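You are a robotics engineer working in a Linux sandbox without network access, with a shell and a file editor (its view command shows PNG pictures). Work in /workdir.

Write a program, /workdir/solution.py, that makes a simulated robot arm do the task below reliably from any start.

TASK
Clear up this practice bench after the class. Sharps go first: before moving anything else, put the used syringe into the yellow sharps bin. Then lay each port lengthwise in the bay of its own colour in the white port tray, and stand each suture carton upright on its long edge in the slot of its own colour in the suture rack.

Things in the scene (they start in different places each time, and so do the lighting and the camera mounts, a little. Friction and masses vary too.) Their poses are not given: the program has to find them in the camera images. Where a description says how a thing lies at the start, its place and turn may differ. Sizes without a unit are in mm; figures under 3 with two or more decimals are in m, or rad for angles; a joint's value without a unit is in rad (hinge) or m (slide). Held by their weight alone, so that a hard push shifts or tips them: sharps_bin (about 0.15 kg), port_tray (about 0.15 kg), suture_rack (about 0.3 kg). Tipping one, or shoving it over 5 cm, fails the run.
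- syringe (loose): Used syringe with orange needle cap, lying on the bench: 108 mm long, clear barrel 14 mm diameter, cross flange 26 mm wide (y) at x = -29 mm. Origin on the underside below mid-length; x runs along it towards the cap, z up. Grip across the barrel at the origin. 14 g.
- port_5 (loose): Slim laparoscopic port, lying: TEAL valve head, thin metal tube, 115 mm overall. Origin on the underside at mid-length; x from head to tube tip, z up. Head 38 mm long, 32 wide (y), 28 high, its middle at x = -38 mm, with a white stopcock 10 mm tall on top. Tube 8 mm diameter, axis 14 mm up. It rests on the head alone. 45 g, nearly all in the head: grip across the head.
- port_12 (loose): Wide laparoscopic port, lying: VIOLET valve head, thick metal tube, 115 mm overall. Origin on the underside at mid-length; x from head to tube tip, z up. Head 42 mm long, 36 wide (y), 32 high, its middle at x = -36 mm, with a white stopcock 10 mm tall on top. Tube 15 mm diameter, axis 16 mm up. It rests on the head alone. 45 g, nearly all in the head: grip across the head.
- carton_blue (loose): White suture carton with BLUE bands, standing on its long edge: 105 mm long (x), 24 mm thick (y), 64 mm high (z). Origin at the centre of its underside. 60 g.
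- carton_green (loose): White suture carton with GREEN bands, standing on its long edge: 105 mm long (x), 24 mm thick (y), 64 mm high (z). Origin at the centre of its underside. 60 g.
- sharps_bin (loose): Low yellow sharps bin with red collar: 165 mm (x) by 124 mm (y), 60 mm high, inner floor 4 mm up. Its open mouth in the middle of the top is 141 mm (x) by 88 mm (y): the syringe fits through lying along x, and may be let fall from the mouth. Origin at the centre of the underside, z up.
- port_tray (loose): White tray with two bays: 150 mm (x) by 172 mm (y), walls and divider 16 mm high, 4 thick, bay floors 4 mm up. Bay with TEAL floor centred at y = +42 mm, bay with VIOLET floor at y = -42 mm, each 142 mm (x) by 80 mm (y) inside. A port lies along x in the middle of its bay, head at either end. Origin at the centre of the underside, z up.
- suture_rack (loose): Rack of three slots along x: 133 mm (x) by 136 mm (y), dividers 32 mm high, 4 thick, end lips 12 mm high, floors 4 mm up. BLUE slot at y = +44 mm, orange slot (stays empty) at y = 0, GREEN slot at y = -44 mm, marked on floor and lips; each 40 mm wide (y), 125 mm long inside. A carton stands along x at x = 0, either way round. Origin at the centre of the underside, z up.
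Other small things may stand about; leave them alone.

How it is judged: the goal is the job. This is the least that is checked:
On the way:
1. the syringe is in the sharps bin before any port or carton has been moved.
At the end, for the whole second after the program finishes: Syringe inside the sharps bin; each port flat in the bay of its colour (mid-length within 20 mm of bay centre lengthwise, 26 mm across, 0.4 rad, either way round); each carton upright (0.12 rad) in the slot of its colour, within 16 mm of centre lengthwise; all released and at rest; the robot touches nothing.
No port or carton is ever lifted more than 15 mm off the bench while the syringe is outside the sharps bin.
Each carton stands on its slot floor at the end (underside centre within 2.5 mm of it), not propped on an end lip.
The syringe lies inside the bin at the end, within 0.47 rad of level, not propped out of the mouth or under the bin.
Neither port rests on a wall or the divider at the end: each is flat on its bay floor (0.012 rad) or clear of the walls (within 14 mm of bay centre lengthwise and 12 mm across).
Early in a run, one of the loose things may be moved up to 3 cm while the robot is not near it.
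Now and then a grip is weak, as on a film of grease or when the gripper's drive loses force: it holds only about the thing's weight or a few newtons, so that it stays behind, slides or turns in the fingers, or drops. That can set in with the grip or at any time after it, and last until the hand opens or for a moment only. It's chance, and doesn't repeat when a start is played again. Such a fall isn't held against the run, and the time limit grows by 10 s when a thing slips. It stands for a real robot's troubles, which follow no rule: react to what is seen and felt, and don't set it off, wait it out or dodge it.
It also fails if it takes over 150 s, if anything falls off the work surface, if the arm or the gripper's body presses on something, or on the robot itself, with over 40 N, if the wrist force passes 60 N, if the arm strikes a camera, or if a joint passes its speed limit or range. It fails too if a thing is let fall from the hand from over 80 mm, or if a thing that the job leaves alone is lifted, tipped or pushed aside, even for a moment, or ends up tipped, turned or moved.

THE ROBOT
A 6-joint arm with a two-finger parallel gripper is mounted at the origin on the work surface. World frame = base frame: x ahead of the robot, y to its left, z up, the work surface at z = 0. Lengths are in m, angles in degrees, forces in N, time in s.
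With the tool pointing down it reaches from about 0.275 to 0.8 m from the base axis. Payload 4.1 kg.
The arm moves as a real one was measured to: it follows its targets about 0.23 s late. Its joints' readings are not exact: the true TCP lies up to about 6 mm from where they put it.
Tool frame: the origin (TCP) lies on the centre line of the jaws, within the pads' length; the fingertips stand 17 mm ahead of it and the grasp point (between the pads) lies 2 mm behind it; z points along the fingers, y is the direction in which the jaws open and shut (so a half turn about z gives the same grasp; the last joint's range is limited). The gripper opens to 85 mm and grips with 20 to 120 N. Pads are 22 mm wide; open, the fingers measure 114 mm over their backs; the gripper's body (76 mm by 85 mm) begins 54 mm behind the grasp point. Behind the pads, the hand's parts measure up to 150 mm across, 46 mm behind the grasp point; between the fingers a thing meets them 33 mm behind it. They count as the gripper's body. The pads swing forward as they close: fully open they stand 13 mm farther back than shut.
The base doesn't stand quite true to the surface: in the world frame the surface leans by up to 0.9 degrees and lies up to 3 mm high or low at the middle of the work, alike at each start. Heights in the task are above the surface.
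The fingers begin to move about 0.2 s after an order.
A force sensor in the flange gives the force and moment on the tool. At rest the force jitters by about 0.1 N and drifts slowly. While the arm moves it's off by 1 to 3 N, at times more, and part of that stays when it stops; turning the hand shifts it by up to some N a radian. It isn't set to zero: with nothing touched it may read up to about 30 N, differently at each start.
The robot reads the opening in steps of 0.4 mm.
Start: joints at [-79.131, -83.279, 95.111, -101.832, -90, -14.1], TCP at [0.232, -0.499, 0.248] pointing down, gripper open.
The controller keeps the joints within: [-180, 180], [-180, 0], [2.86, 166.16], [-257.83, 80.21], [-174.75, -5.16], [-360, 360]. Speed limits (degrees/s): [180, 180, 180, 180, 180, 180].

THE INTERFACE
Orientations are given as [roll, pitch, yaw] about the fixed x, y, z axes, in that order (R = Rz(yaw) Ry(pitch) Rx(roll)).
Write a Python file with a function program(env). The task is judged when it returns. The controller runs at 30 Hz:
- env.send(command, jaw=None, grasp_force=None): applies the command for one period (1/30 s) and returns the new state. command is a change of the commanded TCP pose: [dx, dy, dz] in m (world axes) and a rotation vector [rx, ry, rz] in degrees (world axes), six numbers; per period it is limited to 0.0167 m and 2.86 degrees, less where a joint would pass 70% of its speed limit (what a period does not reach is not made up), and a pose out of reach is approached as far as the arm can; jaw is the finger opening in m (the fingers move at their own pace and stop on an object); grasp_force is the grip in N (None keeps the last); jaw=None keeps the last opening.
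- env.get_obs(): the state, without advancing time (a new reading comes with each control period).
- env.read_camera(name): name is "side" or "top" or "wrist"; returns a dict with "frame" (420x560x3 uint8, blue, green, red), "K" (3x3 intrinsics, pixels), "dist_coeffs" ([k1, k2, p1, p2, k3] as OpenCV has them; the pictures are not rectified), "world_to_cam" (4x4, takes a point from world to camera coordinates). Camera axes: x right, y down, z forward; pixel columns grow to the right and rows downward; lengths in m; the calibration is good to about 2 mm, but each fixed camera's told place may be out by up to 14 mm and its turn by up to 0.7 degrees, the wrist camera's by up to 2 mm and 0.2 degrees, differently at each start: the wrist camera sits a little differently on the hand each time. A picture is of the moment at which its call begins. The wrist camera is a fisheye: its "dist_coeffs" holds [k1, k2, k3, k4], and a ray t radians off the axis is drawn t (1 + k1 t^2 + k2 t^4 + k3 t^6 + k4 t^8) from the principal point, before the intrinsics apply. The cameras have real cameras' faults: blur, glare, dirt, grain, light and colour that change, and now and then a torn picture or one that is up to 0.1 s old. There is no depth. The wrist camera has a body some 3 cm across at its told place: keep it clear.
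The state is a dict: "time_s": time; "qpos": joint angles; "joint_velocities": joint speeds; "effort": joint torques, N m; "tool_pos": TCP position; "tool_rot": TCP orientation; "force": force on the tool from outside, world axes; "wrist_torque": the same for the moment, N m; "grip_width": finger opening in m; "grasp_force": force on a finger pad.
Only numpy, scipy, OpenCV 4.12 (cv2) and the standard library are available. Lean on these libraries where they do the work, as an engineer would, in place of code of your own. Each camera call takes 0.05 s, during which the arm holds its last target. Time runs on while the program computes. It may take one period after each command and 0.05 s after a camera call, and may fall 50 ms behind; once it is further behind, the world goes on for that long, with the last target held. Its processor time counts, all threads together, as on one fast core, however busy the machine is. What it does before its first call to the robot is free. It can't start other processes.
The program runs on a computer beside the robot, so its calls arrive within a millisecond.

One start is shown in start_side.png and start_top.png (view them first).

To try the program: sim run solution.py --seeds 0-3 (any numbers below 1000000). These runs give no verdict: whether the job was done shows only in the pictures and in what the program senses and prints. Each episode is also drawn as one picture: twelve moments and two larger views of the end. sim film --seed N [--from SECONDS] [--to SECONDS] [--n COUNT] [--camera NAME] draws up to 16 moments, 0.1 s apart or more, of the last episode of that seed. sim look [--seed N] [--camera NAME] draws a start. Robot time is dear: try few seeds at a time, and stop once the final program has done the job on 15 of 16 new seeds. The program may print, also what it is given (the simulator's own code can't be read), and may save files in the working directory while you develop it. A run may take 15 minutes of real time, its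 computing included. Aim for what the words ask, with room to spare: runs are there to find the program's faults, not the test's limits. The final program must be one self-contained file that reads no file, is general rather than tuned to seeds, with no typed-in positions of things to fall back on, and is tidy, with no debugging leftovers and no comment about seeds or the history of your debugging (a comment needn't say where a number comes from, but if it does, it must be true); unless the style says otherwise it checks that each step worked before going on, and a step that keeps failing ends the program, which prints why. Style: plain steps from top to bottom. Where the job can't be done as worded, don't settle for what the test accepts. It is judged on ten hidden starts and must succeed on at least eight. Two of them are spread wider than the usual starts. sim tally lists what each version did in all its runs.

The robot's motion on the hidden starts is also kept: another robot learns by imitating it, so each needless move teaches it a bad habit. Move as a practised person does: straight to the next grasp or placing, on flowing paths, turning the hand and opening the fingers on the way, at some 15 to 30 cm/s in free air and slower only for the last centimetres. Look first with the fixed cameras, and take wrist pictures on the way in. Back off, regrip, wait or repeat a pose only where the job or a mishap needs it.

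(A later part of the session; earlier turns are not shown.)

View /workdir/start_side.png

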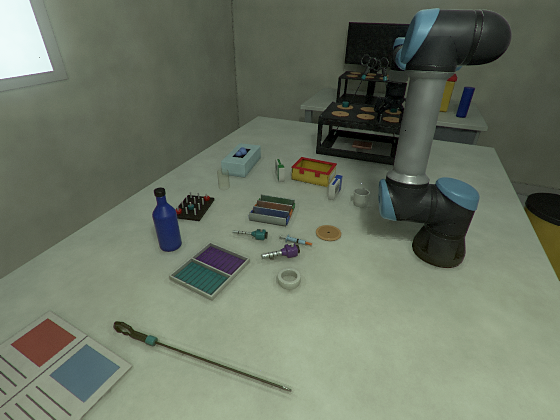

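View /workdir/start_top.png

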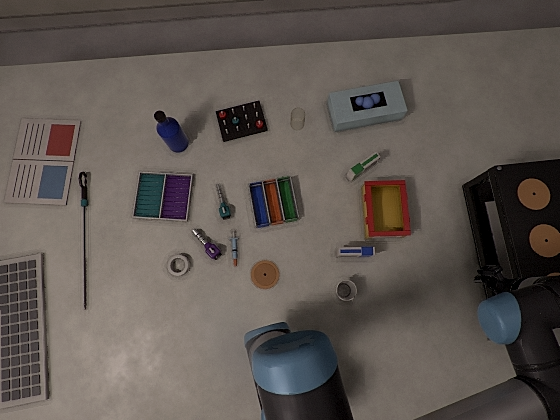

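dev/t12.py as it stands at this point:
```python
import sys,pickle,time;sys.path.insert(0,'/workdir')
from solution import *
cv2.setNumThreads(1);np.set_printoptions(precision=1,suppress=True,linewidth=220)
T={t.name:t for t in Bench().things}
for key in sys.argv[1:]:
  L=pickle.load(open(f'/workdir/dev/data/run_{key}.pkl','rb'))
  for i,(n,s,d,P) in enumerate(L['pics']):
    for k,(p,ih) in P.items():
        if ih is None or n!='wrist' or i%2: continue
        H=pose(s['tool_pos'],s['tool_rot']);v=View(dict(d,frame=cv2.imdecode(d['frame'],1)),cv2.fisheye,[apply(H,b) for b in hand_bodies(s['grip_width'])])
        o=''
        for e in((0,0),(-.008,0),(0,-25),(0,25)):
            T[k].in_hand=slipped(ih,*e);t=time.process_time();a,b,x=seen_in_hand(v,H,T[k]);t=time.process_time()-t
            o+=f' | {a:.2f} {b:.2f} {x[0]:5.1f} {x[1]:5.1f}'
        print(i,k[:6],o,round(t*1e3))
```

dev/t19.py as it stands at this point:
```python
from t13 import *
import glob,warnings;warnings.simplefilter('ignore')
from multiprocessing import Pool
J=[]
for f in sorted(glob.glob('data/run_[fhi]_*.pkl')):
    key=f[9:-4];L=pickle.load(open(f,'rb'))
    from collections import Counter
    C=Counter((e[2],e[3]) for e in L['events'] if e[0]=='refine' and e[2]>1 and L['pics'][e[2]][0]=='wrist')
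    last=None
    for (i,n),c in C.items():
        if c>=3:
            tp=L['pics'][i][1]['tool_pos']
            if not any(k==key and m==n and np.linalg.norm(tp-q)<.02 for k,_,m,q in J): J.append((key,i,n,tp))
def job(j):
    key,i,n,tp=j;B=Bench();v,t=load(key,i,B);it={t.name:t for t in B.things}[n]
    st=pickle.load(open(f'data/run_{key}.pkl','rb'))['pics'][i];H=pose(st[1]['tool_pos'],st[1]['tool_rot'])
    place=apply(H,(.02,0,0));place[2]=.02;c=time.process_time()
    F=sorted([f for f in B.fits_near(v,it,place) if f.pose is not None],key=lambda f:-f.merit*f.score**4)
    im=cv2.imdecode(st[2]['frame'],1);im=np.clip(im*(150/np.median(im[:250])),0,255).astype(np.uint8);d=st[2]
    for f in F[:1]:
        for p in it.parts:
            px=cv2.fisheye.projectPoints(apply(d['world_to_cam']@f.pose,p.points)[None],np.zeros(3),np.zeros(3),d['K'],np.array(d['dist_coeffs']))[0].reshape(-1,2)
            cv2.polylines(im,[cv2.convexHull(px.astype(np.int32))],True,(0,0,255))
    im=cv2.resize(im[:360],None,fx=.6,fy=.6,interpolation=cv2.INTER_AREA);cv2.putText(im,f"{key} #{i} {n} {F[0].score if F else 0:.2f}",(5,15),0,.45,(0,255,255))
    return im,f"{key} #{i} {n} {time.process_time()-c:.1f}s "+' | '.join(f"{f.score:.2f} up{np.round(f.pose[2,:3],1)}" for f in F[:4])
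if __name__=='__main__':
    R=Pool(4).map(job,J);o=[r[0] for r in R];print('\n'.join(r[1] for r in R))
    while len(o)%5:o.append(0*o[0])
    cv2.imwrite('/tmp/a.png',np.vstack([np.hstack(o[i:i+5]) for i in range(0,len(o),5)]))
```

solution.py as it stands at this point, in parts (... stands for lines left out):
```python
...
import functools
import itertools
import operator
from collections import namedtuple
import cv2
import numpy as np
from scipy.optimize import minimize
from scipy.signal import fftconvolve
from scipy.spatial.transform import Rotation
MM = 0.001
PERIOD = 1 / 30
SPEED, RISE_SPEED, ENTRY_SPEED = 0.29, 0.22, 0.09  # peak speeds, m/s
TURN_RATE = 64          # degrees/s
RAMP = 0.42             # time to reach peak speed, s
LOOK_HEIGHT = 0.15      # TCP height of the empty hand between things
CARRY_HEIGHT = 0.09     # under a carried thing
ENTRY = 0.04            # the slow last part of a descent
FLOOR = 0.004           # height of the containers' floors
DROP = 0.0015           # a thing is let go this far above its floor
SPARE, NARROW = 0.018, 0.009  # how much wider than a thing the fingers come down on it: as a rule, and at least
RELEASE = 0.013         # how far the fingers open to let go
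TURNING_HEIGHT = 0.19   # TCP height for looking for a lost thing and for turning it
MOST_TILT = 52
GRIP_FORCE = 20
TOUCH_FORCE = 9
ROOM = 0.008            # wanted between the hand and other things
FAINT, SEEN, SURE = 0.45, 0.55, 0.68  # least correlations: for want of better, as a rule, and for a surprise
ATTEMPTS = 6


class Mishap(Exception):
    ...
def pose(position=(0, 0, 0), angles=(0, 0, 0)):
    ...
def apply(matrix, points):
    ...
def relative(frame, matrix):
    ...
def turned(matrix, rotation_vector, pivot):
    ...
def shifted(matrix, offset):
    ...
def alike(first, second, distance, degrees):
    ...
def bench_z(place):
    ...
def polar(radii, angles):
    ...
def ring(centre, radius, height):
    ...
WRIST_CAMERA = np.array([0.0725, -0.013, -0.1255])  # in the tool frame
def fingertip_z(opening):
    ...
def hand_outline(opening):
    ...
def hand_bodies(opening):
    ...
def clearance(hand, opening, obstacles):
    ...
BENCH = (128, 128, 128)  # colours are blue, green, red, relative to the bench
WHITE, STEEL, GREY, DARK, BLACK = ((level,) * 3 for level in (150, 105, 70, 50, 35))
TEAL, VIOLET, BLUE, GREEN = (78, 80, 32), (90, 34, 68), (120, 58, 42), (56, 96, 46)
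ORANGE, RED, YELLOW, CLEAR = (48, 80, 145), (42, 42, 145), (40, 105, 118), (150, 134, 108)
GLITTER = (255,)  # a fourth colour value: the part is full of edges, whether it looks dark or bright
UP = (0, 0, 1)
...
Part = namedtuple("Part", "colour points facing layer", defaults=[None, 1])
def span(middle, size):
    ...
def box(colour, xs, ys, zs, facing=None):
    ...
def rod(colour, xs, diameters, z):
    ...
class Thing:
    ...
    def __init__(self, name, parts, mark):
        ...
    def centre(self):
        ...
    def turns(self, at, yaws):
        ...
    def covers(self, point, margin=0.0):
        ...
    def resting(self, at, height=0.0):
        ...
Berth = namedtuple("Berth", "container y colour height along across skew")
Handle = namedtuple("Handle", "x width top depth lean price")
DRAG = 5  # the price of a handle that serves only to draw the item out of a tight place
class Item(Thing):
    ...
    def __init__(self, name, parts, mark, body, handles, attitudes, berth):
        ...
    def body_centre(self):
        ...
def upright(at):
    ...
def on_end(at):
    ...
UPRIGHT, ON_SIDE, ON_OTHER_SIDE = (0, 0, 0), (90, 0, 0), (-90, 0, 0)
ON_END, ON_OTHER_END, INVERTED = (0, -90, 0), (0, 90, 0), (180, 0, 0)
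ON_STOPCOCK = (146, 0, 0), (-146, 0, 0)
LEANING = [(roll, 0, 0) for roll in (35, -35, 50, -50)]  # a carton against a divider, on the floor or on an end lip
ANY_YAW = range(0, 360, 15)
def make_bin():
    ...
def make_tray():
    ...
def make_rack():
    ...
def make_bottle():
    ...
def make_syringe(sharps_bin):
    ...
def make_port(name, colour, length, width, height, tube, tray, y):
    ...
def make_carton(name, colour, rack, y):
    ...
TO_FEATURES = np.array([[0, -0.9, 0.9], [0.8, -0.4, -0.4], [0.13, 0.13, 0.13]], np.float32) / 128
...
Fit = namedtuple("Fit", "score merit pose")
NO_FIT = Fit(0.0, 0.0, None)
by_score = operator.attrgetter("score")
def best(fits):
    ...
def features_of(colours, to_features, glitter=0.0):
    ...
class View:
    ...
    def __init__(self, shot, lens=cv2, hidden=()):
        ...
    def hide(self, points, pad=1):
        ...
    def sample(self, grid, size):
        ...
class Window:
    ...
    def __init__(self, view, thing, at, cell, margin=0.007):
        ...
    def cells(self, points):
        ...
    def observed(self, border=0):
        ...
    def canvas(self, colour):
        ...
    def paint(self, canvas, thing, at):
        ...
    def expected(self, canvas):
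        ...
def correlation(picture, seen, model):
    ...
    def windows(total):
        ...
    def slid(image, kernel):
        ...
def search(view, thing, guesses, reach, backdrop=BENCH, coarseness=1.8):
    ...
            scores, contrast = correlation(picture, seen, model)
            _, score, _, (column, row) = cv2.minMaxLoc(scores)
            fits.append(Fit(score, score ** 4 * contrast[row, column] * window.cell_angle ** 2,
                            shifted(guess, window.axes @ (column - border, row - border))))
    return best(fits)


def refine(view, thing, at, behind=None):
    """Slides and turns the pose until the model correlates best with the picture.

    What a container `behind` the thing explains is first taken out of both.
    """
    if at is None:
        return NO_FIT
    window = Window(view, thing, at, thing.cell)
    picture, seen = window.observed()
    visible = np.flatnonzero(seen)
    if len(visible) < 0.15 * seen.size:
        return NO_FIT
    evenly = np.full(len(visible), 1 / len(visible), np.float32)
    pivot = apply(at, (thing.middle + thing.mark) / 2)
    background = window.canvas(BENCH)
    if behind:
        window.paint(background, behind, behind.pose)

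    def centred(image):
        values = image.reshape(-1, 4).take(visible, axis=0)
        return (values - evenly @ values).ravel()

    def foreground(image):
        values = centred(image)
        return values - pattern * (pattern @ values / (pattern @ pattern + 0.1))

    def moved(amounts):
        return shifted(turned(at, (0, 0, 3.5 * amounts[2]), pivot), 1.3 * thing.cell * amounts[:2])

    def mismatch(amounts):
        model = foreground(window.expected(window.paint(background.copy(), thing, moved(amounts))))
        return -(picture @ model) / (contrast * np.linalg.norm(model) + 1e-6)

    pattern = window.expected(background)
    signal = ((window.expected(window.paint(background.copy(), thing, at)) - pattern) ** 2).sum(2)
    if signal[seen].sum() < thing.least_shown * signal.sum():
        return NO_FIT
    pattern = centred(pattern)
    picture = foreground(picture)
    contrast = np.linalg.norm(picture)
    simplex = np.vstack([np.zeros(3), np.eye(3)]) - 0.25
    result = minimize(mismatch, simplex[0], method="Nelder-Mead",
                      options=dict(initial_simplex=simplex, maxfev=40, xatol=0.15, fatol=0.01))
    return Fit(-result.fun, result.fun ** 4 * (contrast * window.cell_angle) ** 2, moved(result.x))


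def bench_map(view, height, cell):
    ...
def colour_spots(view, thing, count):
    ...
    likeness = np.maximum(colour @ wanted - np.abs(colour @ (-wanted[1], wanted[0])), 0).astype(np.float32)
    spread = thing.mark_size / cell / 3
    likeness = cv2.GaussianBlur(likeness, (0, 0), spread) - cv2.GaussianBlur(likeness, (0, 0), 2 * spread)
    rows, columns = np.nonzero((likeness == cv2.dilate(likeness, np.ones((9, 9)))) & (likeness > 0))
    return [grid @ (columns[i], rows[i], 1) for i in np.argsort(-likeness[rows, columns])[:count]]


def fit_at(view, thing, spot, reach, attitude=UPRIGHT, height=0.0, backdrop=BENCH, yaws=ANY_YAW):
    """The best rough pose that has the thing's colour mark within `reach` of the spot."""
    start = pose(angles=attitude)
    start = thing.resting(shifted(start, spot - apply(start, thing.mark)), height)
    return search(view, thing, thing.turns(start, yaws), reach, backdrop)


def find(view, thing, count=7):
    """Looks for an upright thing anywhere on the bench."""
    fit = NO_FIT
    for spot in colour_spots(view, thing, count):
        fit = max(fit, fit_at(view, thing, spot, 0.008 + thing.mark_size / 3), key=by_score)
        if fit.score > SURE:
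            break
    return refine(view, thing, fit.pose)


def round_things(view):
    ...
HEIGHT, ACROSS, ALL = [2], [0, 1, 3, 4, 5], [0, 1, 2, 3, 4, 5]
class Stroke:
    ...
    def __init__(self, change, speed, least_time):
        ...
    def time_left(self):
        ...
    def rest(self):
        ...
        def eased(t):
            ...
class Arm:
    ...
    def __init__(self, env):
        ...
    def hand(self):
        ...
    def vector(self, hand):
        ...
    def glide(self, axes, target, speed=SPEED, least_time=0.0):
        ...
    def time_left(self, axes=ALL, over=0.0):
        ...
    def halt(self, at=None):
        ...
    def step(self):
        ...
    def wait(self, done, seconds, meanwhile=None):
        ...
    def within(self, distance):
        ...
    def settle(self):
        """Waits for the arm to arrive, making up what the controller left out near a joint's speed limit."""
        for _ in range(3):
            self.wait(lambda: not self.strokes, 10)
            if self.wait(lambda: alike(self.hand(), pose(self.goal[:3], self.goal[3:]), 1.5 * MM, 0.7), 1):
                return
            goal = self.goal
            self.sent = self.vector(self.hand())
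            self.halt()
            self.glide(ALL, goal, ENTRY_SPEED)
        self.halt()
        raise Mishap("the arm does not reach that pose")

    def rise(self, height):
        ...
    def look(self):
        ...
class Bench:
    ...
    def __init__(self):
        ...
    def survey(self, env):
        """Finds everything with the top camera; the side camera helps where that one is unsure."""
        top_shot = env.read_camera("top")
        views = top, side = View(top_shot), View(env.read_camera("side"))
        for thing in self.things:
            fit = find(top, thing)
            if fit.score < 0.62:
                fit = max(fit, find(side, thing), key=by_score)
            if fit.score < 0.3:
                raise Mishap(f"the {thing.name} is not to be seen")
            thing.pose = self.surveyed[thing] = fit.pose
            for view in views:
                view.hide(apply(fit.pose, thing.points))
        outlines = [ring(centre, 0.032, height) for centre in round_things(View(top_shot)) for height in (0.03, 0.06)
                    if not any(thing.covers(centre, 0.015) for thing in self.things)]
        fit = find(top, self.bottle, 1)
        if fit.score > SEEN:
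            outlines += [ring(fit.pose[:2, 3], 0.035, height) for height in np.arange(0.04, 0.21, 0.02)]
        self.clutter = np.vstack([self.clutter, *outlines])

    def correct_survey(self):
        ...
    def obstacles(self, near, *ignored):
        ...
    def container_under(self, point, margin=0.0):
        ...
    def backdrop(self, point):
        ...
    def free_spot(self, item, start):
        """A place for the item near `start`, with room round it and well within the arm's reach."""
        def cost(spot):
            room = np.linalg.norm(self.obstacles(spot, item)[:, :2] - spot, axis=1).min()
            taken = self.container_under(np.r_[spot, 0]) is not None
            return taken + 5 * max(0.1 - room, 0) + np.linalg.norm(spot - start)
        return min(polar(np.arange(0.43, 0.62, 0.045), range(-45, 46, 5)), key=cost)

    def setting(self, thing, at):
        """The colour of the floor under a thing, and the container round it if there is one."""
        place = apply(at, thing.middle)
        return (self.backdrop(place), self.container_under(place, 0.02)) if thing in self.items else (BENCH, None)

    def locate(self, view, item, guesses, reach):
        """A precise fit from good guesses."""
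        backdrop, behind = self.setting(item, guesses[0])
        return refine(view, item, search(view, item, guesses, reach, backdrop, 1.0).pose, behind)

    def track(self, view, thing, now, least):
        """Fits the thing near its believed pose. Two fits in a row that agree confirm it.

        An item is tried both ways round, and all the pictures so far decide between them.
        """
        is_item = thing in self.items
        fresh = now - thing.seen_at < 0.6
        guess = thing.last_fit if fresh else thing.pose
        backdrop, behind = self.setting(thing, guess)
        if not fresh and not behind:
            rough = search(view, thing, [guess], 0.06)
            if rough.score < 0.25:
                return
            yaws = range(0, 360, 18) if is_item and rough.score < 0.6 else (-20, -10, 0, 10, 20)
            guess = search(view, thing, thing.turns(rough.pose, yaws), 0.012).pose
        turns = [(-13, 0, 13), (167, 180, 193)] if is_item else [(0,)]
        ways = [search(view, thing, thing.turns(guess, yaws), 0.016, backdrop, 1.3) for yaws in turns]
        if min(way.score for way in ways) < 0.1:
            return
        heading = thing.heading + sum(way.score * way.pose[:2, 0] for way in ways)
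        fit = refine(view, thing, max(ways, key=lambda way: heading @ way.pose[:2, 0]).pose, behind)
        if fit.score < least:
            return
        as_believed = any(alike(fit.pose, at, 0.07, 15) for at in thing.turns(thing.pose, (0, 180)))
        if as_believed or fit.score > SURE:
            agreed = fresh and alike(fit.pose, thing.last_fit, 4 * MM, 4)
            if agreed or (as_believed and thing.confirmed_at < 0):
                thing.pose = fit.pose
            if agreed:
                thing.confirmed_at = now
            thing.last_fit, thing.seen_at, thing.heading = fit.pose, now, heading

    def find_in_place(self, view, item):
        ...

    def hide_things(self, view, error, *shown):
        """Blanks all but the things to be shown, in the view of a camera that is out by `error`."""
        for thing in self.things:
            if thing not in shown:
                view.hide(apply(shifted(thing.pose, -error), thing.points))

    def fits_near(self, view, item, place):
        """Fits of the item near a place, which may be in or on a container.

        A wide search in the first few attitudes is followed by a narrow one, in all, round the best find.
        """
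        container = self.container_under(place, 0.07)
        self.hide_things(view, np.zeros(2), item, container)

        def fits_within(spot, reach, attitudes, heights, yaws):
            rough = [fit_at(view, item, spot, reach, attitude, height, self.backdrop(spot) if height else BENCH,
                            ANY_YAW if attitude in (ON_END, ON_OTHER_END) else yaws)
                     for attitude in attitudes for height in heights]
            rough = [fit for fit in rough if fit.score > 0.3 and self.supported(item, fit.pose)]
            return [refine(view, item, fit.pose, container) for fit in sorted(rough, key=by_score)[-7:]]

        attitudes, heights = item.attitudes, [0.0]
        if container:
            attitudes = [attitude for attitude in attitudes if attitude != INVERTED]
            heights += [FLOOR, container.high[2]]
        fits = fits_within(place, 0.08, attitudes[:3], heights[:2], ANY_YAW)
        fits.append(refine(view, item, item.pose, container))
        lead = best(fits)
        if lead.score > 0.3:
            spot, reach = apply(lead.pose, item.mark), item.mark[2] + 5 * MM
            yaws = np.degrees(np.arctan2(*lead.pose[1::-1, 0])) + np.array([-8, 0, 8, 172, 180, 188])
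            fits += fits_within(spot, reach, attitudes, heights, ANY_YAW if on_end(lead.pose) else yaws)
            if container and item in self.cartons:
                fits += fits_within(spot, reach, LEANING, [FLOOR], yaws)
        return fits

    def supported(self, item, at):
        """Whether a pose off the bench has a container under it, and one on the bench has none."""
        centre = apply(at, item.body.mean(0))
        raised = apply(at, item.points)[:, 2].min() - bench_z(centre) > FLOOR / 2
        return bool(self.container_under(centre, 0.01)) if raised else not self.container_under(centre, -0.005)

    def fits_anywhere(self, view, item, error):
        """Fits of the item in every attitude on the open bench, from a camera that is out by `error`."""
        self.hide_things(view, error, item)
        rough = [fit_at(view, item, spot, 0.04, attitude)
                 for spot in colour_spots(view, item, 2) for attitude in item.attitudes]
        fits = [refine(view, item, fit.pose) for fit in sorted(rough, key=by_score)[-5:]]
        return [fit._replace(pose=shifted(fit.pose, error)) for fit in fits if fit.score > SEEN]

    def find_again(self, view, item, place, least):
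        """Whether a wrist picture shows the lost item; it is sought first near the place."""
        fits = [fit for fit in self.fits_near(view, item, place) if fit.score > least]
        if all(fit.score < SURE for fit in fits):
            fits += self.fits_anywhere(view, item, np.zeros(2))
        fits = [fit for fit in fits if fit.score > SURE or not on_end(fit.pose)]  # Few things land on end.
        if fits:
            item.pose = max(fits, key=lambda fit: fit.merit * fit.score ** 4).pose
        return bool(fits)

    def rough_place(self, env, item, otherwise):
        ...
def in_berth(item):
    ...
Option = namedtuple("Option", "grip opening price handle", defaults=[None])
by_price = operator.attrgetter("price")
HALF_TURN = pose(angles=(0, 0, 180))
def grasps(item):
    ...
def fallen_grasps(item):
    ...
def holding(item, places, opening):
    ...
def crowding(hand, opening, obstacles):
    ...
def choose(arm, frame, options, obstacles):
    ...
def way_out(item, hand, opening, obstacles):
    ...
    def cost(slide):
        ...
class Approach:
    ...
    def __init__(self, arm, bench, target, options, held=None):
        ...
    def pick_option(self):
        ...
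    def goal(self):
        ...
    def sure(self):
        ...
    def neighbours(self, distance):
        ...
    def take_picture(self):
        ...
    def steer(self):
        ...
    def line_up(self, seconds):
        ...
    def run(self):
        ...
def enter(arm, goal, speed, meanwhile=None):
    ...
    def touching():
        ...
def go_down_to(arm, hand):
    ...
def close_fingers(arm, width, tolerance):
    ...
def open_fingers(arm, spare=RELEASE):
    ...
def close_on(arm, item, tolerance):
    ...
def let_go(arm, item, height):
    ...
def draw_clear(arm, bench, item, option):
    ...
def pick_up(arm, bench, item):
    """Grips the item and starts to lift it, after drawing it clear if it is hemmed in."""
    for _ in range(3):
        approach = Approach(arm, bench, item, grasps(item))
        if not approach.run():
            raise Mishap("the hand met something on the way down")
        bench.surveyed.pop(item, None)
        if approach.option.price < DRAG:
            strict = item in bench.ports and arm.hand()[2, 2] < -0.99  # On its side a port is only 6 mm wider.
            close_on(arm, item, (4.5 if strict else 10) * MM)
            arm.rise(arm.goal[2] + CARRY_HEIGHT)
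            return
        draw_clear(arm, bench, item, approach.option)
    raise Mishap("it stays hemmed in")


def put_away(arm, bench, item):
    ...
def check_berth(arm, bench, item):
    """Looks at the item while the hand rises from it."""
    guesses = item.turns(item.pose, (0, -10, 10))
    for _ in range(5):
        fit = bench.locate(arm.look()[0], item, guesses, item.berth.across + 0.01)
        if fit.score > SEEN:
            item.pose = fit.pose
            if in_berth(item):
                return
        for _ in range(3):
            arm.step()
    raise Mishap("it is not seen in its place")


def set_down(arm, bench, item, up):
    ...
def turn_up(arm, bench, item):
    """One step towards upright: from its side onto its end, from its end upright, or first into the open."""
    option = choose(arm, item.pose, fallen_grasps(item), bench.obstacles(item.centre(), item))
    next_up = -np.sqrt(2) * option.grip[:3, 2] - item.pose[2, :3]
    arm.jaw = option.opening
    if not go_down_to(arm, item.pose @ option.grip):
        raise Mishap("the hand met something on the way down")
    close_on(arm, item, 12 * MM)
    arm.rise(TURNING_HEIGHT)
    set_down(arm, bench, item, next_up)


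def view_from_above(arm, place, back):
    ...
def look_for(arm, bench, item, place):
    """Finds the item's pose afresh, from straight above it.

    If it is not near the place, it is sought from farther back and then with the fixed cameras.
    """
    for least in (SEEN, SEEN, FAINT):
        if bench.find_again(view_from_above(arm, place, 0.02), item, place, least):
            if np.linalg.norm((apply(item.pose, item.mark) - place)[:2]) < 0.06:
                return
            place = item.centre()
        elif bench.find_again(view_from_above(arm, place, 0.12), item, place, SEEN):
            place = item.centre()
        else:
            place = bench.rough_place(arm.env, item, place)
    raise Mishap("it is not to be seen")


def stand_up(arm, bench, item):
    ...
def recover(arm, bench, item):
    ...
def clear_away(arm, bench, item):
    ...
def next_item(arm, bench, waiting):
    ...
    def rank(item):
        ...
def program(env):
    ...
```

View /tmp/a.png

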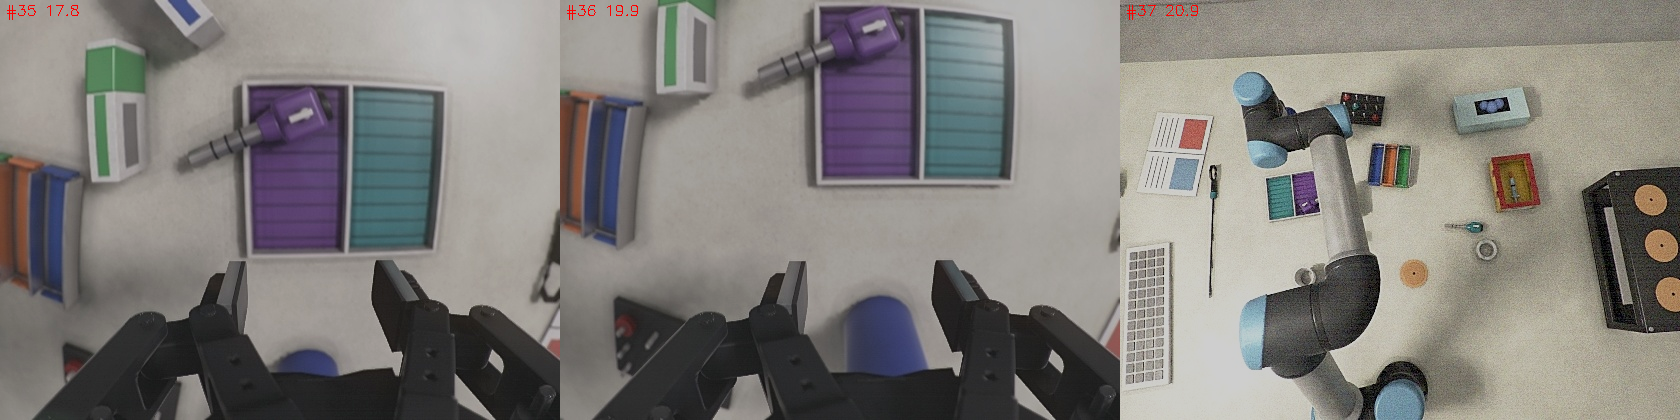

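```bash
cd /workdir && cp solution.py dev/sol_twostage.py && cat > /tmp/e.py <<'E'
exec(open('dev/ed.py').read())
between("def fit_at(","def find(view",'''def poses_at(thing, spot, attitude=UPRIGHT):
    """Poses on the bench, at any turn, that have the thing's colour mark over the spot."""
    start = pose(angles=attitude)
    return thing.turns(thing.resting(shifted(start, spot - apply(start, thing.mark))), ANY_YAW)


''')
rep("fit_at(view, thing, spot, 0.008 + thing.mark_size / 3)","search(view, thing, poses_at(thing, spot), 0.008 + thing.mark_size / 3)")
rep("fit_at(view, item, spot, 0.04, attitude)","search(view, item, poses_at(item, spot, attitude), 0.04)")
rep('''def refine(view''','''def search_over(view, container, item, attitudes):
    """For each attitude, the pose in, on or beside a container at which painting the item in explains most."""
    window = Window(view, container, container.pose, 1.8 * item.cell, 0.12)
    picture, seen = window.observed()
    empty = window.expected(window.paint(window.canvas(BENCH), container, container.pose))
    picture[..., :2] *= (empty[seen, :2] ** 2).sum() / ((empty * picture)[seen, :2].sum() + 1e-3)
    picture[~seen] = empty[~seen]
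    terms = np.dstack([2 * picture, ((picture - empty) ** 2 - picture ** 2).sum(2), np.ones_like(seen)]) * seen[..., None]

    def slid(guess):
        canvas = window.paint(window.canvas((0, 0, 0, 0)), item, guess)
        share = cv2.resize(np.float32(canvas[..., 0] > 0), window.size, interpolation=cv2.INTER_AREA)
        left, top, width, height = cv2.boundingRect(np.uint8(share > 0))
        model = window.expected(window.paint(window.canvas(BENCH), item, guess))
        kernel = np.dstack([model, np.ones_like(share), -(model ** 2).sum(2)]) * share[..., None]
        gains = fftconvolve(terms, kernel[top:top + height, left:left + width][::-1, ::-1], "valid", axes=(0, 1))
        _, gain, _, (column, row) = cv2.minMaxLoc(gains.sum(2))
        return Fit(0.0, gain, shifted(guess, window.axes @ (column - left, row - top)))
    return [best(map(slid, poses_at(item, container.centre(), attitude))).pose for attitude in attitudes]


def refine(view''')
between("    def fits_near(","    def supported(",'''    def fits_near(self, view, item, place):
        """Fits of the item in every attitude near a place, which may be in or on a container."""
        container = self.container_under(place, 0.07)
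        self.hide_things(view, np.zeros(2), item, container)
        if container is None:
            rough = [search(view, item, poses_at(item, place, attitude), 0.08).pose for attitude in item.attitudes]
            return [refine(view, item, at) for at in rough]
        attitudes = [attitude for attitude in item.attitudes if attitude != INVERTED]
        fits = []
        for at in search_over(view, container, item, attitudes + (LEANING if item in self.cartons else [])):
            sight = view.centre - apply(at, item.middle)
            raised = [shifted(at, sight * height / sight[2]) for height in (0, FLOOR, container.high[2])]
            fits += [refine(view, item, at, container) for at in raised if self.supported(item, at)]
        return fits

''')
save()
E
python3 /tmp/e.py; cd dev;  sed -i "s/run_\[fhi\]_/run_[fhijk]_/" t19.py; sed -i "s/if c>=3:/if c>=3 and not (key=='k_128' and i>43):/" t19.py; python3 t19.py
```

View /tmp/a.png

```text
f_-6488 #33 violet port 1.7s 0.61 up[0. 0. 1.] | 0.60 up[0. 0. 1.] | 0.49 up[ 0.  -0.6 -0.8] | 0.49 up[ 0.   0.6 -0.8]
f_-6488 #34 violet port 1.4s 0.60 up[0. 0. 1.] | 0.59 up[0. 0. 1.] | 0.45 up[ 0.   0.6 -0.8] | 0.45 up[ 0.  -0.6 -0.8]
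f_-6488 #59 violet port 1.4s 0.61 up[0. 0. 1.] | 0.60 up[0. 0. 1.] | 0.48 up[ 0.  -0.6 -0.8] | 0.48 up[ 0.   0.6 -0.8]
f_-6488 #88 violet port 1.7s 0.61 up[0. 0. 1.] | 0.60 up[0. 0. 1.] | 0.48 up[ 0.  -0.6 -0.8] | 0.48 up[ 0.   0.6 -0.8]
f_-6488 #89 violet port 1.3s 0.59 up[0. 0. 1.] | 0.57 up[0. 0. 1.] | 0.44 up[ 0.  -0.6 -0.8] | 0.44 up[ 0.   0.6 -0.8]
f_-6488 #122 teal port 1.2s 0.84 up[0. 0. 1.] | 0.76 up[0. 1. 0.] | 0.76 up[ 0. -1.  0.] | 0.71 up[ 0.   0.6 -0.8]
f_-6488 #135 teal port 1.7s 0.77 up[ 0. -1.  0.] | 0.77 up[ 0.  -0.6 -0.8] | 0.76 up[ 0.   0.6 -0.8] | 0.76 up[0. 1. 0.]
f_-6488 #137 teal port 0.9s 0.78 up[0. 0. 1.] | 0.70 up[ 0. -1.  0.] | 0.70 up[ 0.  -0.6 -0.8] | 0.69 up[ 0.   0.6 -0.8]
f_-6488 #166 blue carton 1.9s 0.90 up[0. 1. 0.] | 0.82 up[ 0. -1.  0.] | 0.77 up[0.  0.8 0.6] | 0.71 up[ 0.  -0.8  0.6]
f_359 #28 teal port 1.4s 0.86 up[0. 0. 1.] | 0.80 up[ 0. -1.  0.] | 0.79 up[0. 1. 0.] | 0.76 up[ 0.  -0.6 -0.8]
f_359 #93 blue carton 1.7s 0.61 up[1. 0. 0.] | 0.59 up[0.  0.6 0.8] | 0.57 up[ 0. -1.  0.] | 0.56 up[0.  0.8 0.6]
f_359 #95 blue carton 0.9s 0.90 up[0. 0. 1.] | 0.65 up[ 0.  0. -1.] | 0.61 up[ 0. -1.  0.] | 0.56 up[0. 1. 0.]
h_-3576 #62 green carton 1.9s 0.71 up[ 0. -1.  0.] | 0.70 up[0. 1. 0.] | 0.52 up[0.  0.8 0.6] | 0.44 up[ 0.  -0.8  0.6]
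h_-3576 #63 green carton 1.9s 0.81 up[ 0. -1.  0.] | 0.81 up[0. 1. 0.] | 0.66 up[0.  0.8 0.6] | 0.58 up[0. 0. 1.]
h_-3576 #65 green carton 1.0s 0.88 up[ 0. -1.  0.] | 0.86 up[0. 1. 0.] | 0.77 up[ 0.  0. -1.] | 0.57 up[1. 0. 0.]
h_-3576 #66 green carton 1.0s 0.87 up[ 0. -1.  0.] | 0.86 up[0. 1. 0.] | 0.69 up[ 0.  0. -1.] | 0.60 up[-1.  0.  0.]
h_1441 #19 syringe 0.2s 
h_1441 #20 syringe 0.2s 
h_1441 #23 syringe 0.2s 0.43 up[0. 0. 1.]
h_1441 #90 teal port 1.3s 0.70 up[ 0.   0.6 -0.8] | 0.70 up[ 0.   0.6 -0.8] | 0.70 up[ 0.  -0.6 -0.8] | 0.69 up[ 0.  -0.6 -0.8]
h_1441 #120 blue carton 2.4s 0.82 up[ 0.  -0.6  0.8] | 0.82 up[ 0.  -0.6  0.8] | 0.73 up[ 0.  -0.8  0.6] | 0.70 up[ 0.  -0.6  0.8]
h_1441 #130 blue carton 2.4s 0.84 up[ 0.  -0.6  0.8] | 0.83 up[ 0.  -0.6  0.8] | 0.73 up[ 0.  -0.8  0.6] | 0.73 up[ 0.  -0.6  0.8]
i_-1360 #43 violet port 1.7s 0.69 up[0. 0. 1.] | 0.68 up[0. 0. 1.] | 0.62 up[ 0.  -0.6 -0.8] | 0.62 up[ 0.   0.6 -0.8]
i_-1360 #44 violet port 1.5s 0.71 up[0. 0. 1.] | 0.70 up[0. 0. 1.] | 0.66 up[ 0.   0.6 -0.8] | 0.64 up[ 0.   0.6 -0.8]
i_-1360 #75 blue carton 2.4s 0.87 up[ 0.  -0.8  0.6] | 0.87 up[ 0.  -0.8  0.6] | 0.81 up[ 0.  -0.8  0.6] | 0.79 up[ 0. -1.  0.]
i_-1360 #76 blue carton 2.2s 0.76 up[ 0.  -0.8  0.6] | 0.70 up[ 0.  -0.8  0.6] | 0.68 up[0. 1. 0.] | 0.68 up[ 0. -1.  0.]
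i_-1360 #77 blue carton 2.3s 0.77 up[ 0.  -0.6  0.8] | 0.71 up[ 0.  -0.8  0.6] | 0.75 up[0. 0. 1.] | 0.66 up[ 0.  -0.6  0.8]
i_-1360 #136 green carton 2.0s 0.84 up[0. 1. 0.] | 0.81 up[ 0. -1.  0.] | 0.79 up[0.  0.8 0.6] | 0.75 up[0.  0.6 0.8]
i_1441 #34 violet port 1.7s 0.64 up[0. 0. 1.] | 0.63 up[0. 0. 1.] | 0.63 up[0. 0. 1.] | 0.59 up[ 0.   0.6 -0.8]
i_1441 #35 violet port 1.7s 0.61 up[0. 0. 1.] | 0.61 up[0. 0. 1.] | 0.61 up[0. 0. 1.] | 0.58 up[ 0.   0.6 -0.8]
j_-4764 #43 violet port 1.5s 0.68 up[0. 0. 1.] | 0.67 up[0. 0. 1.] | 0.60 up[ 0.  -0.6 -0.8] | 0.60 up[ 0.   0.6 -0.8]
j_-4764 #71 green carton 0.9s 0.84 up[0. 0. 1.] | 0.65 up[ 0.  0. -1.] | 0.57 up[ 0. -1.  0.] | 0.57 up[0. 1. 0.]
j_-4764 #99 blue carton 2.2s 0.82 up[0. 0. 1.] | 0.79 up[0.  0.6 0.8] | 0.75 up[0.  0.6 0.8] | 0.75 up[0.  0.8 0.6]
j_1441 #40 violet port 1.8s 0.68 up[0. 0. 1.] | 0.65 up[0. 0. 1.] | 0.61 up[ 0.   0.6 -0.8] | 0.61 up[ 0.  -0.6 -0.8]
j_1441 #89 blue carton 2.0s 0.80 up[0. 0. 1.] | 0.61 up[0. 0. 1.] | 0.53 up[0.  0.6 0.8] | 0.53 up[0.  0.6 0.8]
k_-4764 #45 violet port 1.5s 0.70 up[0. 0. 1.] | 0.68 up[0. 0. 1.] | 0.60 up[ 0.   0.6 -0.8] | 0.60 up[ 0.  -0.6 -0.8]
k_-4764 #72 green carton 0.9s 0.84 up[0. 0. 1.] | 0.65 up[ 0.  0. -1.] | 0.57 up[ 0. -1.  0.] | 0.56 up[0. 1. 0.]
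k_-4764 #101 blue carton 2.1s 0.81 up[0. 0. 1.] | 0.81 up[0.  0.6 0.8] | 0.76 up[0.  0.8 0.6] | 0.76 up[0.  0.6 0.8]
k_128 #35 violet port 1.6s 0.52 up[0. 0. 1.] | 0.52 up[0. 0. 1.] | 0.40 up[0. 1. 0.] | 0.40 up[ 0.   0.6 -0.8]
k_128 #36 violet port 1.6s 0.49 up[0. 0. 1.] | 0.47 up[0. 0. 1.] | 0.39 up[0. 1. 0.] | 0.38 up[0. 1. 0.]
```

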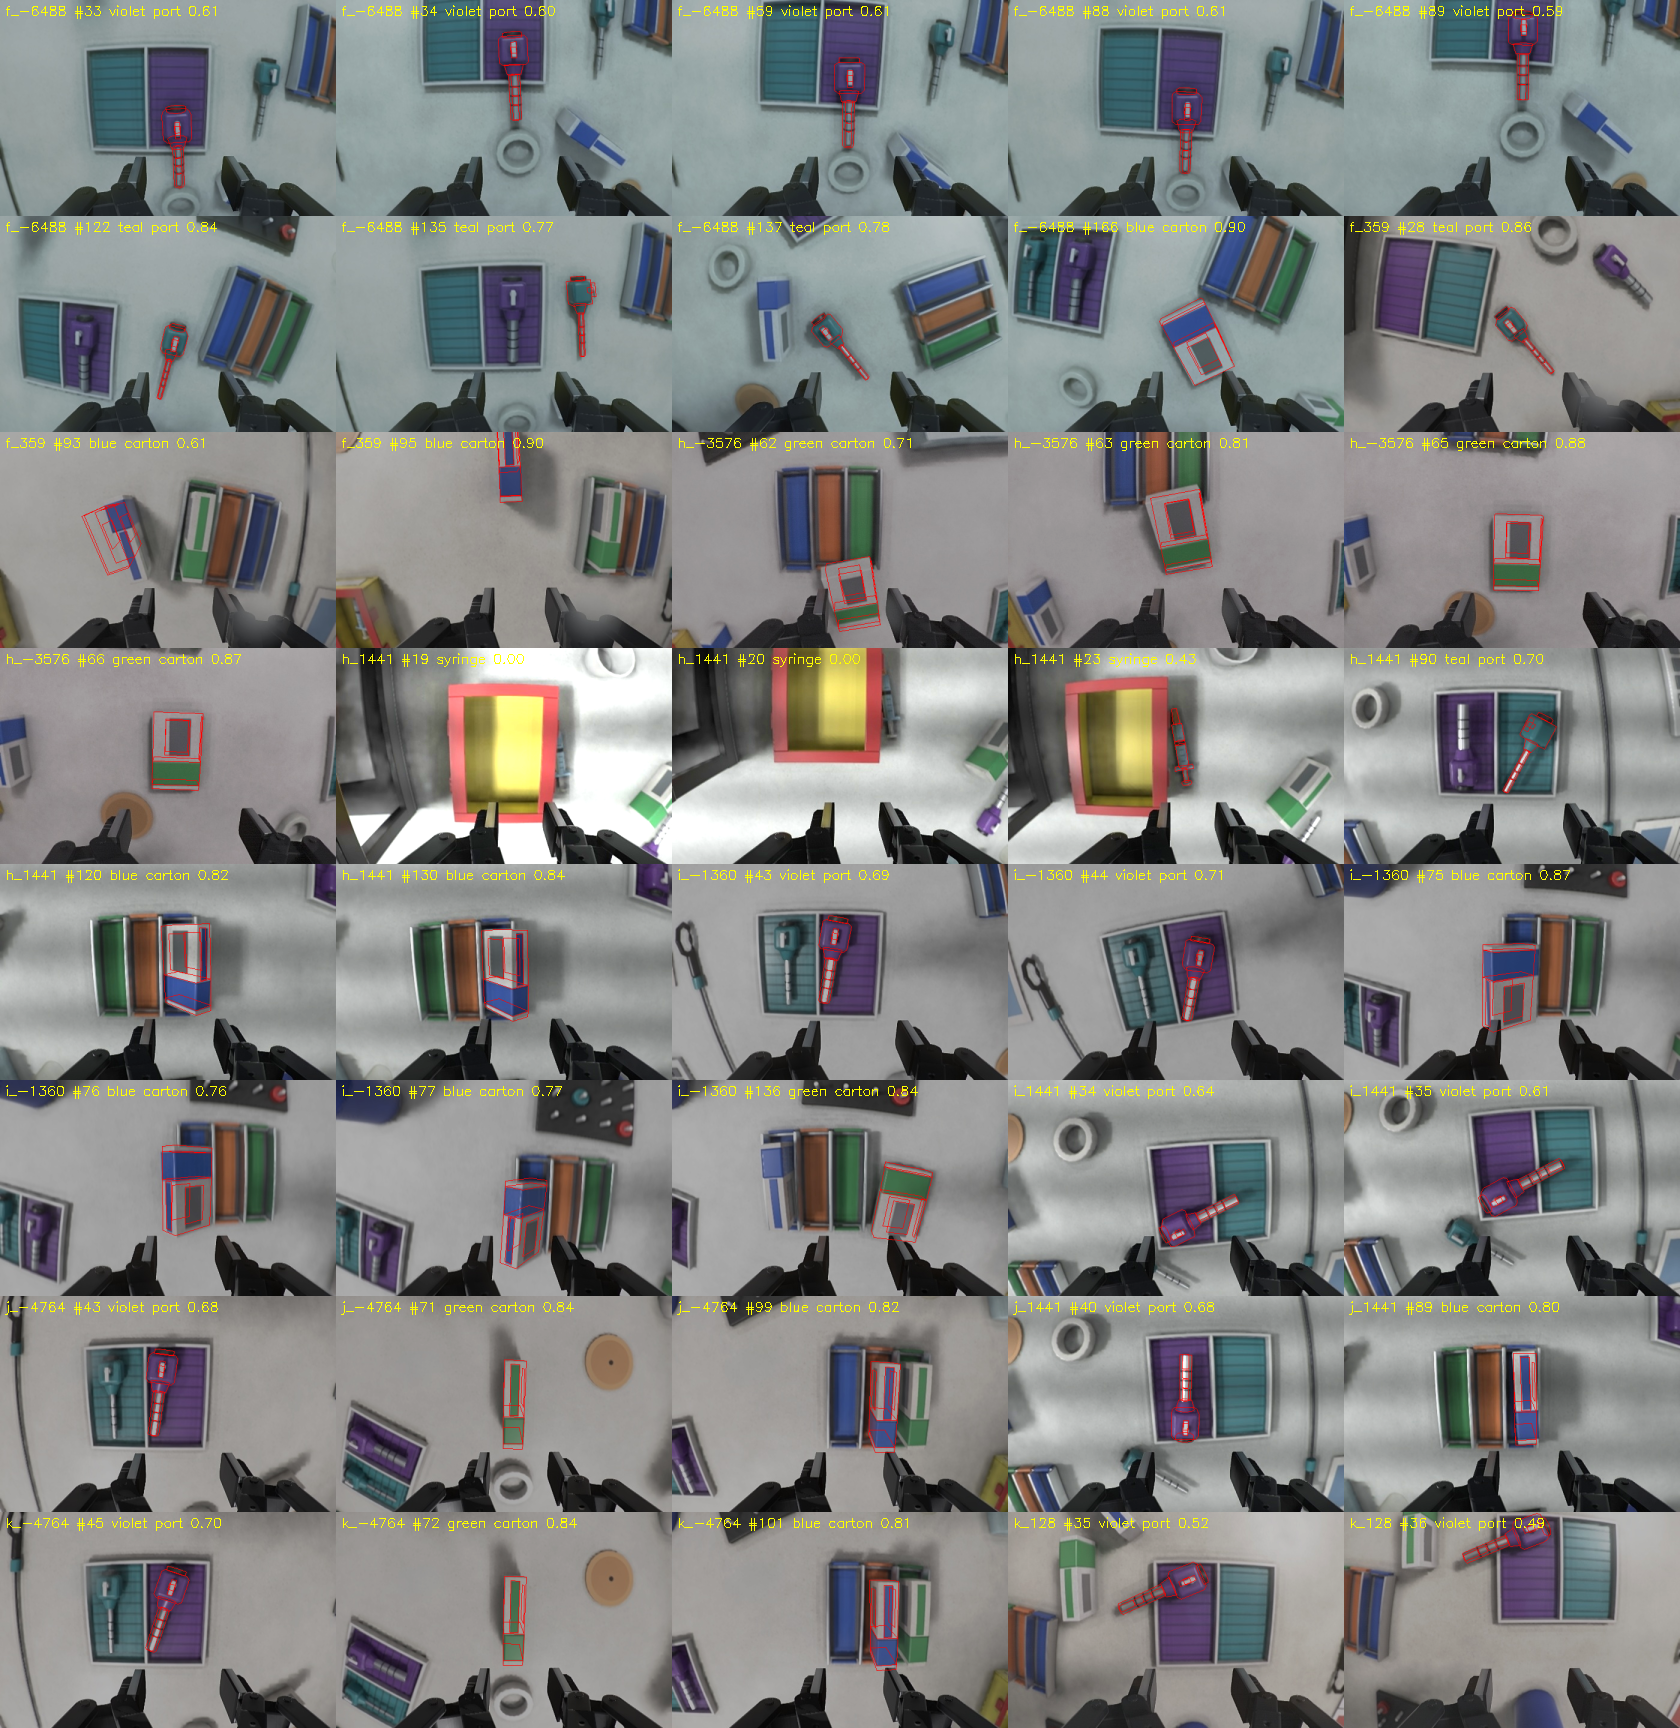

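```bash
cd /workdir && cat > /tmp/e.py <<'E'
exec(open('dev/ed.py').read())
rep('''    return [best(map(slid, poses_at(item, container.centre(), attitude))).pose for attitude in attitudes]
''','''    found = [max(map(slid, poses_at(item, container.centre(), attitude)), key=operator.itemgetter(0))
             for attitude in attitudes]
    return [at for gain, at in found if gain > 0]
''')
rep("return Fit(0.0, gain, shifted(guess, window.axes @ (column - left, row - top)))","return gain, shifted(guess, window.axes @ (column - left, row - top))")
rep('''    picture[~seen] = empty[~seen]
    terms = np.dstack([2 * picture, ((picture - empty) ** 2 - picture ** 2).sum(2), np.ones_like(seen)]) * seen[..., None]
''','''    # The gain is the sum of (picture - empty)^2 - (picture - model)^2 over the item, written out as a convolution.
    terms = np.dstack([2 * picture, ((picture - empty) ** 2 - picture ** 2).sum(2), seen]) * seen[..., None]
''')
between("    def track(self","        if fit.score < least:",'''    def fit_loosely(self, view, thing, guess, fresh):
        """A fit near the guess, and the new heading: an item is tried both ways round, and all pictures so far decide."""
        is_item = thing in self.items
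        if not fresh:
            rough = search(view, thing, [guess], 0.06)
            if rough.score < 0.25:
                return NO_FIT, thing.heading
            yaws = range(0, 360, 18) if is_item and rough.score < 0.6 else (-20, -10, 0, 10, 20)
            guess = search(view, thing, thing.turns(rough.pose, yaws), 0.012).pose
        turns = [(-13, 0, 13), (167, 180, 193)] if is_item else [(0,)]
        ways = [search(view, thing, thing.turns(guess, yaws), 0.016, coarseness=1.3) for yaws in turns]
        if min(way.score for way in ways) < 0.1:
            return NO_FIT, thing.heading
        heading = thing.heading + sum(way.score * way.pose[:2, 0] for way in ways)
        at = max(ways, key=lambda way: heading @ way.pose[:2, 0]).pose
        return refine(view, thing, at, self.container_under(thing.centre(), 0.02) if is_item else None), heading

    def track(self, view, thing, now, least):
        """Fits the thing near its believed pose. Two fits in a row that agree confirm it."""
        fresh = now - thing.seen_at < 0.6
        guess = thing.last_fit if fresh else thing.pose
        container = self.container_under(thing.body_centre(), 0.005) if thing in self.items else None
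        if container:  # It fell in and has just been found there.
            fit, heading = refine(view, thing, guess, container), thing.heading
        else:
            fit, heading = self.fit_loosely(view, thing, guess, fresh)
''')
between("    def setting(","    def fit_loosely",'''    def locate(self, view, item, guesses, reach):
        """A precise fit from good guesses, allowing for a container round the item."""
        place = apply(guesses[0], item.middle)
        rough = search(view, item, guesses, reach, self.backdrop(place), 1.0)
        return refine(view, item, rough.pose, self.container_under(place, 0.02))

''')
rep('''        for thing in self.things:
            if thing not in shown:
''','''        for thing in [*self.things, self.bottle]:
            if thing not in shown and thing.pose is not None:
''')
rep('''        if fit.score > SEEN:
            outlines +=''','''        if fit.score > SEEN:
            self.bottle.pose = fit.pose
            outlines +=''')
rep('''        return [fit._replace(pose=shifted(fit.pose, error)) for fit in fits if fit.score > SEEN]''','''        return [fit._replace(pose=shifted(fit.pose, error)) for fit in fits
                if fit.score > SEEN and np.linalg.norm(apply(fit.pose, item.mark)[:2]) < REACH]''')
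rep("MOST_TILT = 52\n","REACH = 0.8\nMOST_TILT = 52\n")
rep("def find_again(self, view, item, place, least):","def find_again(self, view, item, place):")
rep("self.fits_near(view, item, place) if fit.score > least]","self.fits_near(view, item, place) if fit.score > FAINT]")
rep("    for least in (SEEN, SEEN, FAINT):\n","    for _ in range(3):\n")
rep("item, place, least):","item, place):")
rep("item, place, SEEN):","item, place):")
rep('''            return [refine(view, item, at) for at in rough]''','''            return [fit for fit in (refine(view, item, at) for at in rough) if fit.score > SEEN]''')
rep('''    option = choose(arm, item.pose, fallen_grasps(item), bench.obstacles(item.centre(), item))
''','''    obstacles = bench.obstacles(item.centre(), item)
    option = choose(arm, item.pose, fallen_grasps(item), obstacles)
    if clearance(item.pose @ option.grip, option.opening, obstacles) < -5 * MM:
        raise Mishap("there is no room for the hand")
''')
save()
E
python3 /tmp/e.py; awk 'length>120{print FNR": "length}' solution.py; cd dev; cat > t23.py <<'E'
from t19 import *
def job2(j):
    key,i,n,tp=j;o=[]
    for k in range(5):
        B=Bench();v,t=load(key,i,B);it=B.items[k]
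        st=pickle.load(open(f'data/run_{key}.pkl','rb'))['pics'][i];H=pose(st[1]['tool_pos'],st[1]['tool_rot']);place=apply(H,(.02,0,0));place[2]=.02
        if not B.container_under(place,.07): continue
        if it.name!=n:
            if np.linalg.norm((it.centre()-place)[:2])<.3: continue
            true={t.name:t for t in B.things}[n];B2=Bench();v2,_=load(key,i,B2);t2={t.name:t for t in B2.things}[n]
            if not B2.find_again(v2,t2,place): continue
            true.pose=t2.pose
        F=[f.score for f in B.fits_near(v,it,place)];o.append(f"{'*' if it.name==n else ''}{it.name[:4]} {max(F,default=0):.2f}")
    return f"{key} #{i} "+' '.join(o)
if __name__=='__main__': print('\n'.join(Pool(4).map(job2,J)))
E
python3 t23.py; python3 t18.py g | cut -c1-150
```

```text
782: 122
f_-6488 #33 gree 0.00 *viol 0.61 syri 0.00
f_-6488 #34 gree 0.00 *viol 0.60 syri 0.00
f_-6488 #59 gree 0.08 *viol 0.61 syri 0.00
f_-6488 #88 gree 0.19 *viol 0.61 syri 0.00
f_-6488 #89 gree 0.25 *viol 0.59 syri 0.00
f_-6488 #122 gree 0.00 *teal 0.84 syri 0.51
f_-6488 #135 gree 0.00 *teal 0.77 syri 0.00
f_-6488 #137 
f_-6488 #166 *blue 0.90 gree 0.00 syri 0.00
f_359 #28 blue 0.00 gree 0.00 *teal 0.86 syri 0.00
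f_359 #93 *blue 0.61 viol 0.00 teal 0.66 syri 0.50
f_359 #95 
h_-3576 #62 blue 0.27 *gree 0.71 viol 0.00 teal 0.00 syri 0.00
h_-3576 #63 *gree 0.81 viol 0.00 teal 0.00 syri 0.00
h_-3576 #65 
h_-3576 #66 
h_1441 #19 *syri 0.00
h_1441 #20 *syri 0.00
h_1441 #23 blue 0.30 teal 0.00 *syri 0.43
h_1441 #90 blue 0.24 gree 0.28 *teal 0.70 syri 0.00
h_1441 #120 *blue 0.82 gree 0.28 viol 0.00 teal 0.00 syri 0.00
h_1441 #130 *blue 0.84 gree 0.00 teal 0.00 syri 0.00
i_-1360 #43 blue 0.00 gree 0.00 *viol 0.69 syri 0.00
i_-1360 #44 blue 0.00 gree 0.00 *viol 0.71 syri 0.25
i_-1360 #75 *blue 0.87 gree 0.30 teal 0.00 syri 0.48
i_-1360 #76 *blue 0.76 gree 0.45 teal 0.42 syri 0.49
i_-1360 #77 *blue 0.77 gree 0.47 teal 0.33 syri 0.63
i_-1360 #136 *gree 0.84 viol 0.39 teal 0.00 syri 0.50
i_1441 #34 blue 0.30 gree 0.33 *viol 0.64 syri 0.27
i_1441 #35 blue 0.42 gree 0.42 *viol 0.61 syri 0.37
j_-4764 #43 blue 0.00 *viol 0.68 syri 0.00
j_-4764 #71 
j_-4764 #99 *blue 0.82 viol 0.00 teal 0.00 syri 0.00
j_1441 #40 blue 0.52 gree 0.31 *viol 0.68 syri 0.44
j_1441 #89 *blue 0.80 gree 0.00 viol 0.00 teal 0.00 syri 0.00
k_-4764 #45 blue 0.00 *viol 0.70 syri 0.00
k_-4764 #72 
k_-4764 #101 *blue 0.81 viol 0.00 teal 0.00 syri 0.00
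k_128 #35 *viol 0.52 teal 0.00 syri 0.00
k_128 #36 *viol 0.49 teal 0.27 syri 0.28
g_-1360 syringe       old 8/-1    36ms  9/-2 9/-1* 1/0 1/0* 0/0* 0/0* 0/0* 0/-0*
g_-1360 teal port     old 1/-2    46ms  6/3 4/-4 1/8 1/1 1/0* 1/-0* 1/-1* 0/-1* 0/-1* 0/-0*
g_-1360 violet port   old 1/-1    45ms  2/-4 1/-1* 2/-1* 1/-0* 0/-0* 1/0* 0/0*
g_-1360 blue carton   old 0/-0    43ms  3/-2 2/-1* 0/-1* 3/-1* 0/0* 2/0* 0/-0*
g_-1360 green carton  old 0/-0    37ms  - - 1/-2 1/-1* 1/-1* 0/-1* 0/-0* 0/-0*
g_-3576 syringe       old 0/-0    35ms  9/1 1/1 7/1 2/-1 0/0* 1/-0* 1/-0* 1/0* 0/0* 0/-0* 0/-0*
g_-3576 violet port   old 0/-0    46ms  1/-11 1/-9* 0/-7* 0/-1 0/-0* 0/0* 1/0* 0/0*
g_-3576 teal port     old 5/-2    40ms  2/1 6/-3 5/-1* 1/2* 1/1* 0/-0* 0/0* 0/-0* 0/0*
g_-3576 green carton  old 0/0     44ms  1/3 1/1* 0/1* 4/1 0/0* 0/0* 0/-0*
g_-3576 blue carton   old 0/0     35ms  - 1/-1 2/-3* 4/-0* 0/0 0/0* 0/-0* 0/0*
g_-4102 syringe       old 0/-0    35ms  - 0/0 1/-0* 0/-0* 1/0* 1/-0* 0/0* 3/0* 0/-0*
g_-4102 teal port     old 1/0     42ms  - - 1/-4 1/-1* 1/-0* 1/0* 1/0* 1/0* 0/0* 0/0*
g_-4102 violet port   old 0/-1    42ms  21/167 - - 4/1 0/-1* 1/-1* 0/-0* 1/-1* 0/-1* 0/0*
g_-4102 blue carton   old 0/1     38ms  1/1 1/1* 1/2* 0/0* 0/1* 0/0*
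g_-4102 green carton  old 0/-0    36ms  12/-4 8/0 1/-1 6/-0 1/0 1/0* 0/-0* 0/-0* 0/-0* 0/0* 0/-0*
g_-4764 syringe       old 0/0     36ms  1/1 2/0* 1/0* 2/-3* 1/-0* 0/-0* 0/0* 0/0*
g_-4764 teal port     old 1/0     43ms  1/-3 1/1* 1/1* 1/1* 1/1* 1/0* 0/-0*
g_-4764 violet port   old 1/1     41ms  0/-9 1/-0 2/-1* 2/1* 1/1* 2/1* 1/1* 0/0*
g_-4764 green carton  old 1/0     40ms  - 0/-1 0/-3* 0/-1* 0/0* 0/1* 0/-0* 0/0*
g_-4764 blue carton   old 1/-0    41ms  1/-1 1/-1* 1/-1* 3/4 0/-0 2/4 2/2* 0/0*
g_-6488 syringe       old 0/0     33ms  2/-1 1/0* 0/-0* 0/-0* 1/-1* 1/0* 0/-0* 0/0*
g_-6488 violet port   old 1/-8    42ms  1/-2 0/-5* 1/-7* 1/0 1/0* 1/-1* 1/-0* 0/0*
g_-6488 teal port     old 0/-0    45ms  2/-6 1/-6* 1/-6* 1/-6* 0/-5* 1/-3* 0/0* 1/0* 0/0*
g_-6488 blue carton   old 0/-0    37ms  - 1/-2 1/-0* 0/0* 0/0* 0/-0* 0/1* 0/0*
g_-6488 green carton  old 1/-0    45ms  1/-1 7/-2 1/-2 1/-2* 1/-1* 1/0* 1/0* 1/0* 0/-0*
g_128   syringe       old 1/-0    34ms  6/-0 1/0 1/-0* 1/0* 1/1* 1/0* 1/0* 1/0* 1/0* 0/-0*
g_128   violet port   old 1/-1    46ms  - - - 1/-0 0/-1* 1/-0* 1/-0* 1/-0* 1/-0* 0/0*
g_128   green carton  old 1/-0    34ms  1/-0 1/-1* 1/2* 1/2* 0/0* 0/-0* 0/0*
g_128   blue carton   old 0/1     42ms  - 7/3 1/-1 0/-0* 0/2* 0/0* 0/0* 0/0* 0/0*
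g_128   teal port     old 2/0     50ms  2/-0 2/1* 2/0* 1/0* 1/0* 1/0* 0/-0*
g_1441  syringe       old 0/0     33ms  1/2 1/0* 0/0* 0/0* 1/-0* 1/0* 0/0* 0/0* 1/0* 1/0* 0/-0* 0/-0*
g_1441  violet port   old 1/0     42ms  3/-0 8/-1 1/-1 1/-1* 2/0* 0/-0* 1/-0* 1/-1* 0/-0*
g_1441  teal port     old 0/0     42ms  - - - - 0/-1 1/-0* 1/0* 0/-0* 0/-0* 0/0* 0/0*
g_1441  blue carton   old 0/-0    40ms  2/0 1/0* 2/-0* 6/-0 1/0 1/0* 0/0*
g_1441  green carton  old 0/0     41ms  - 4/-1 2/1* 2/1* 1/0* 1/0* 0/-1* 0/-0*
```

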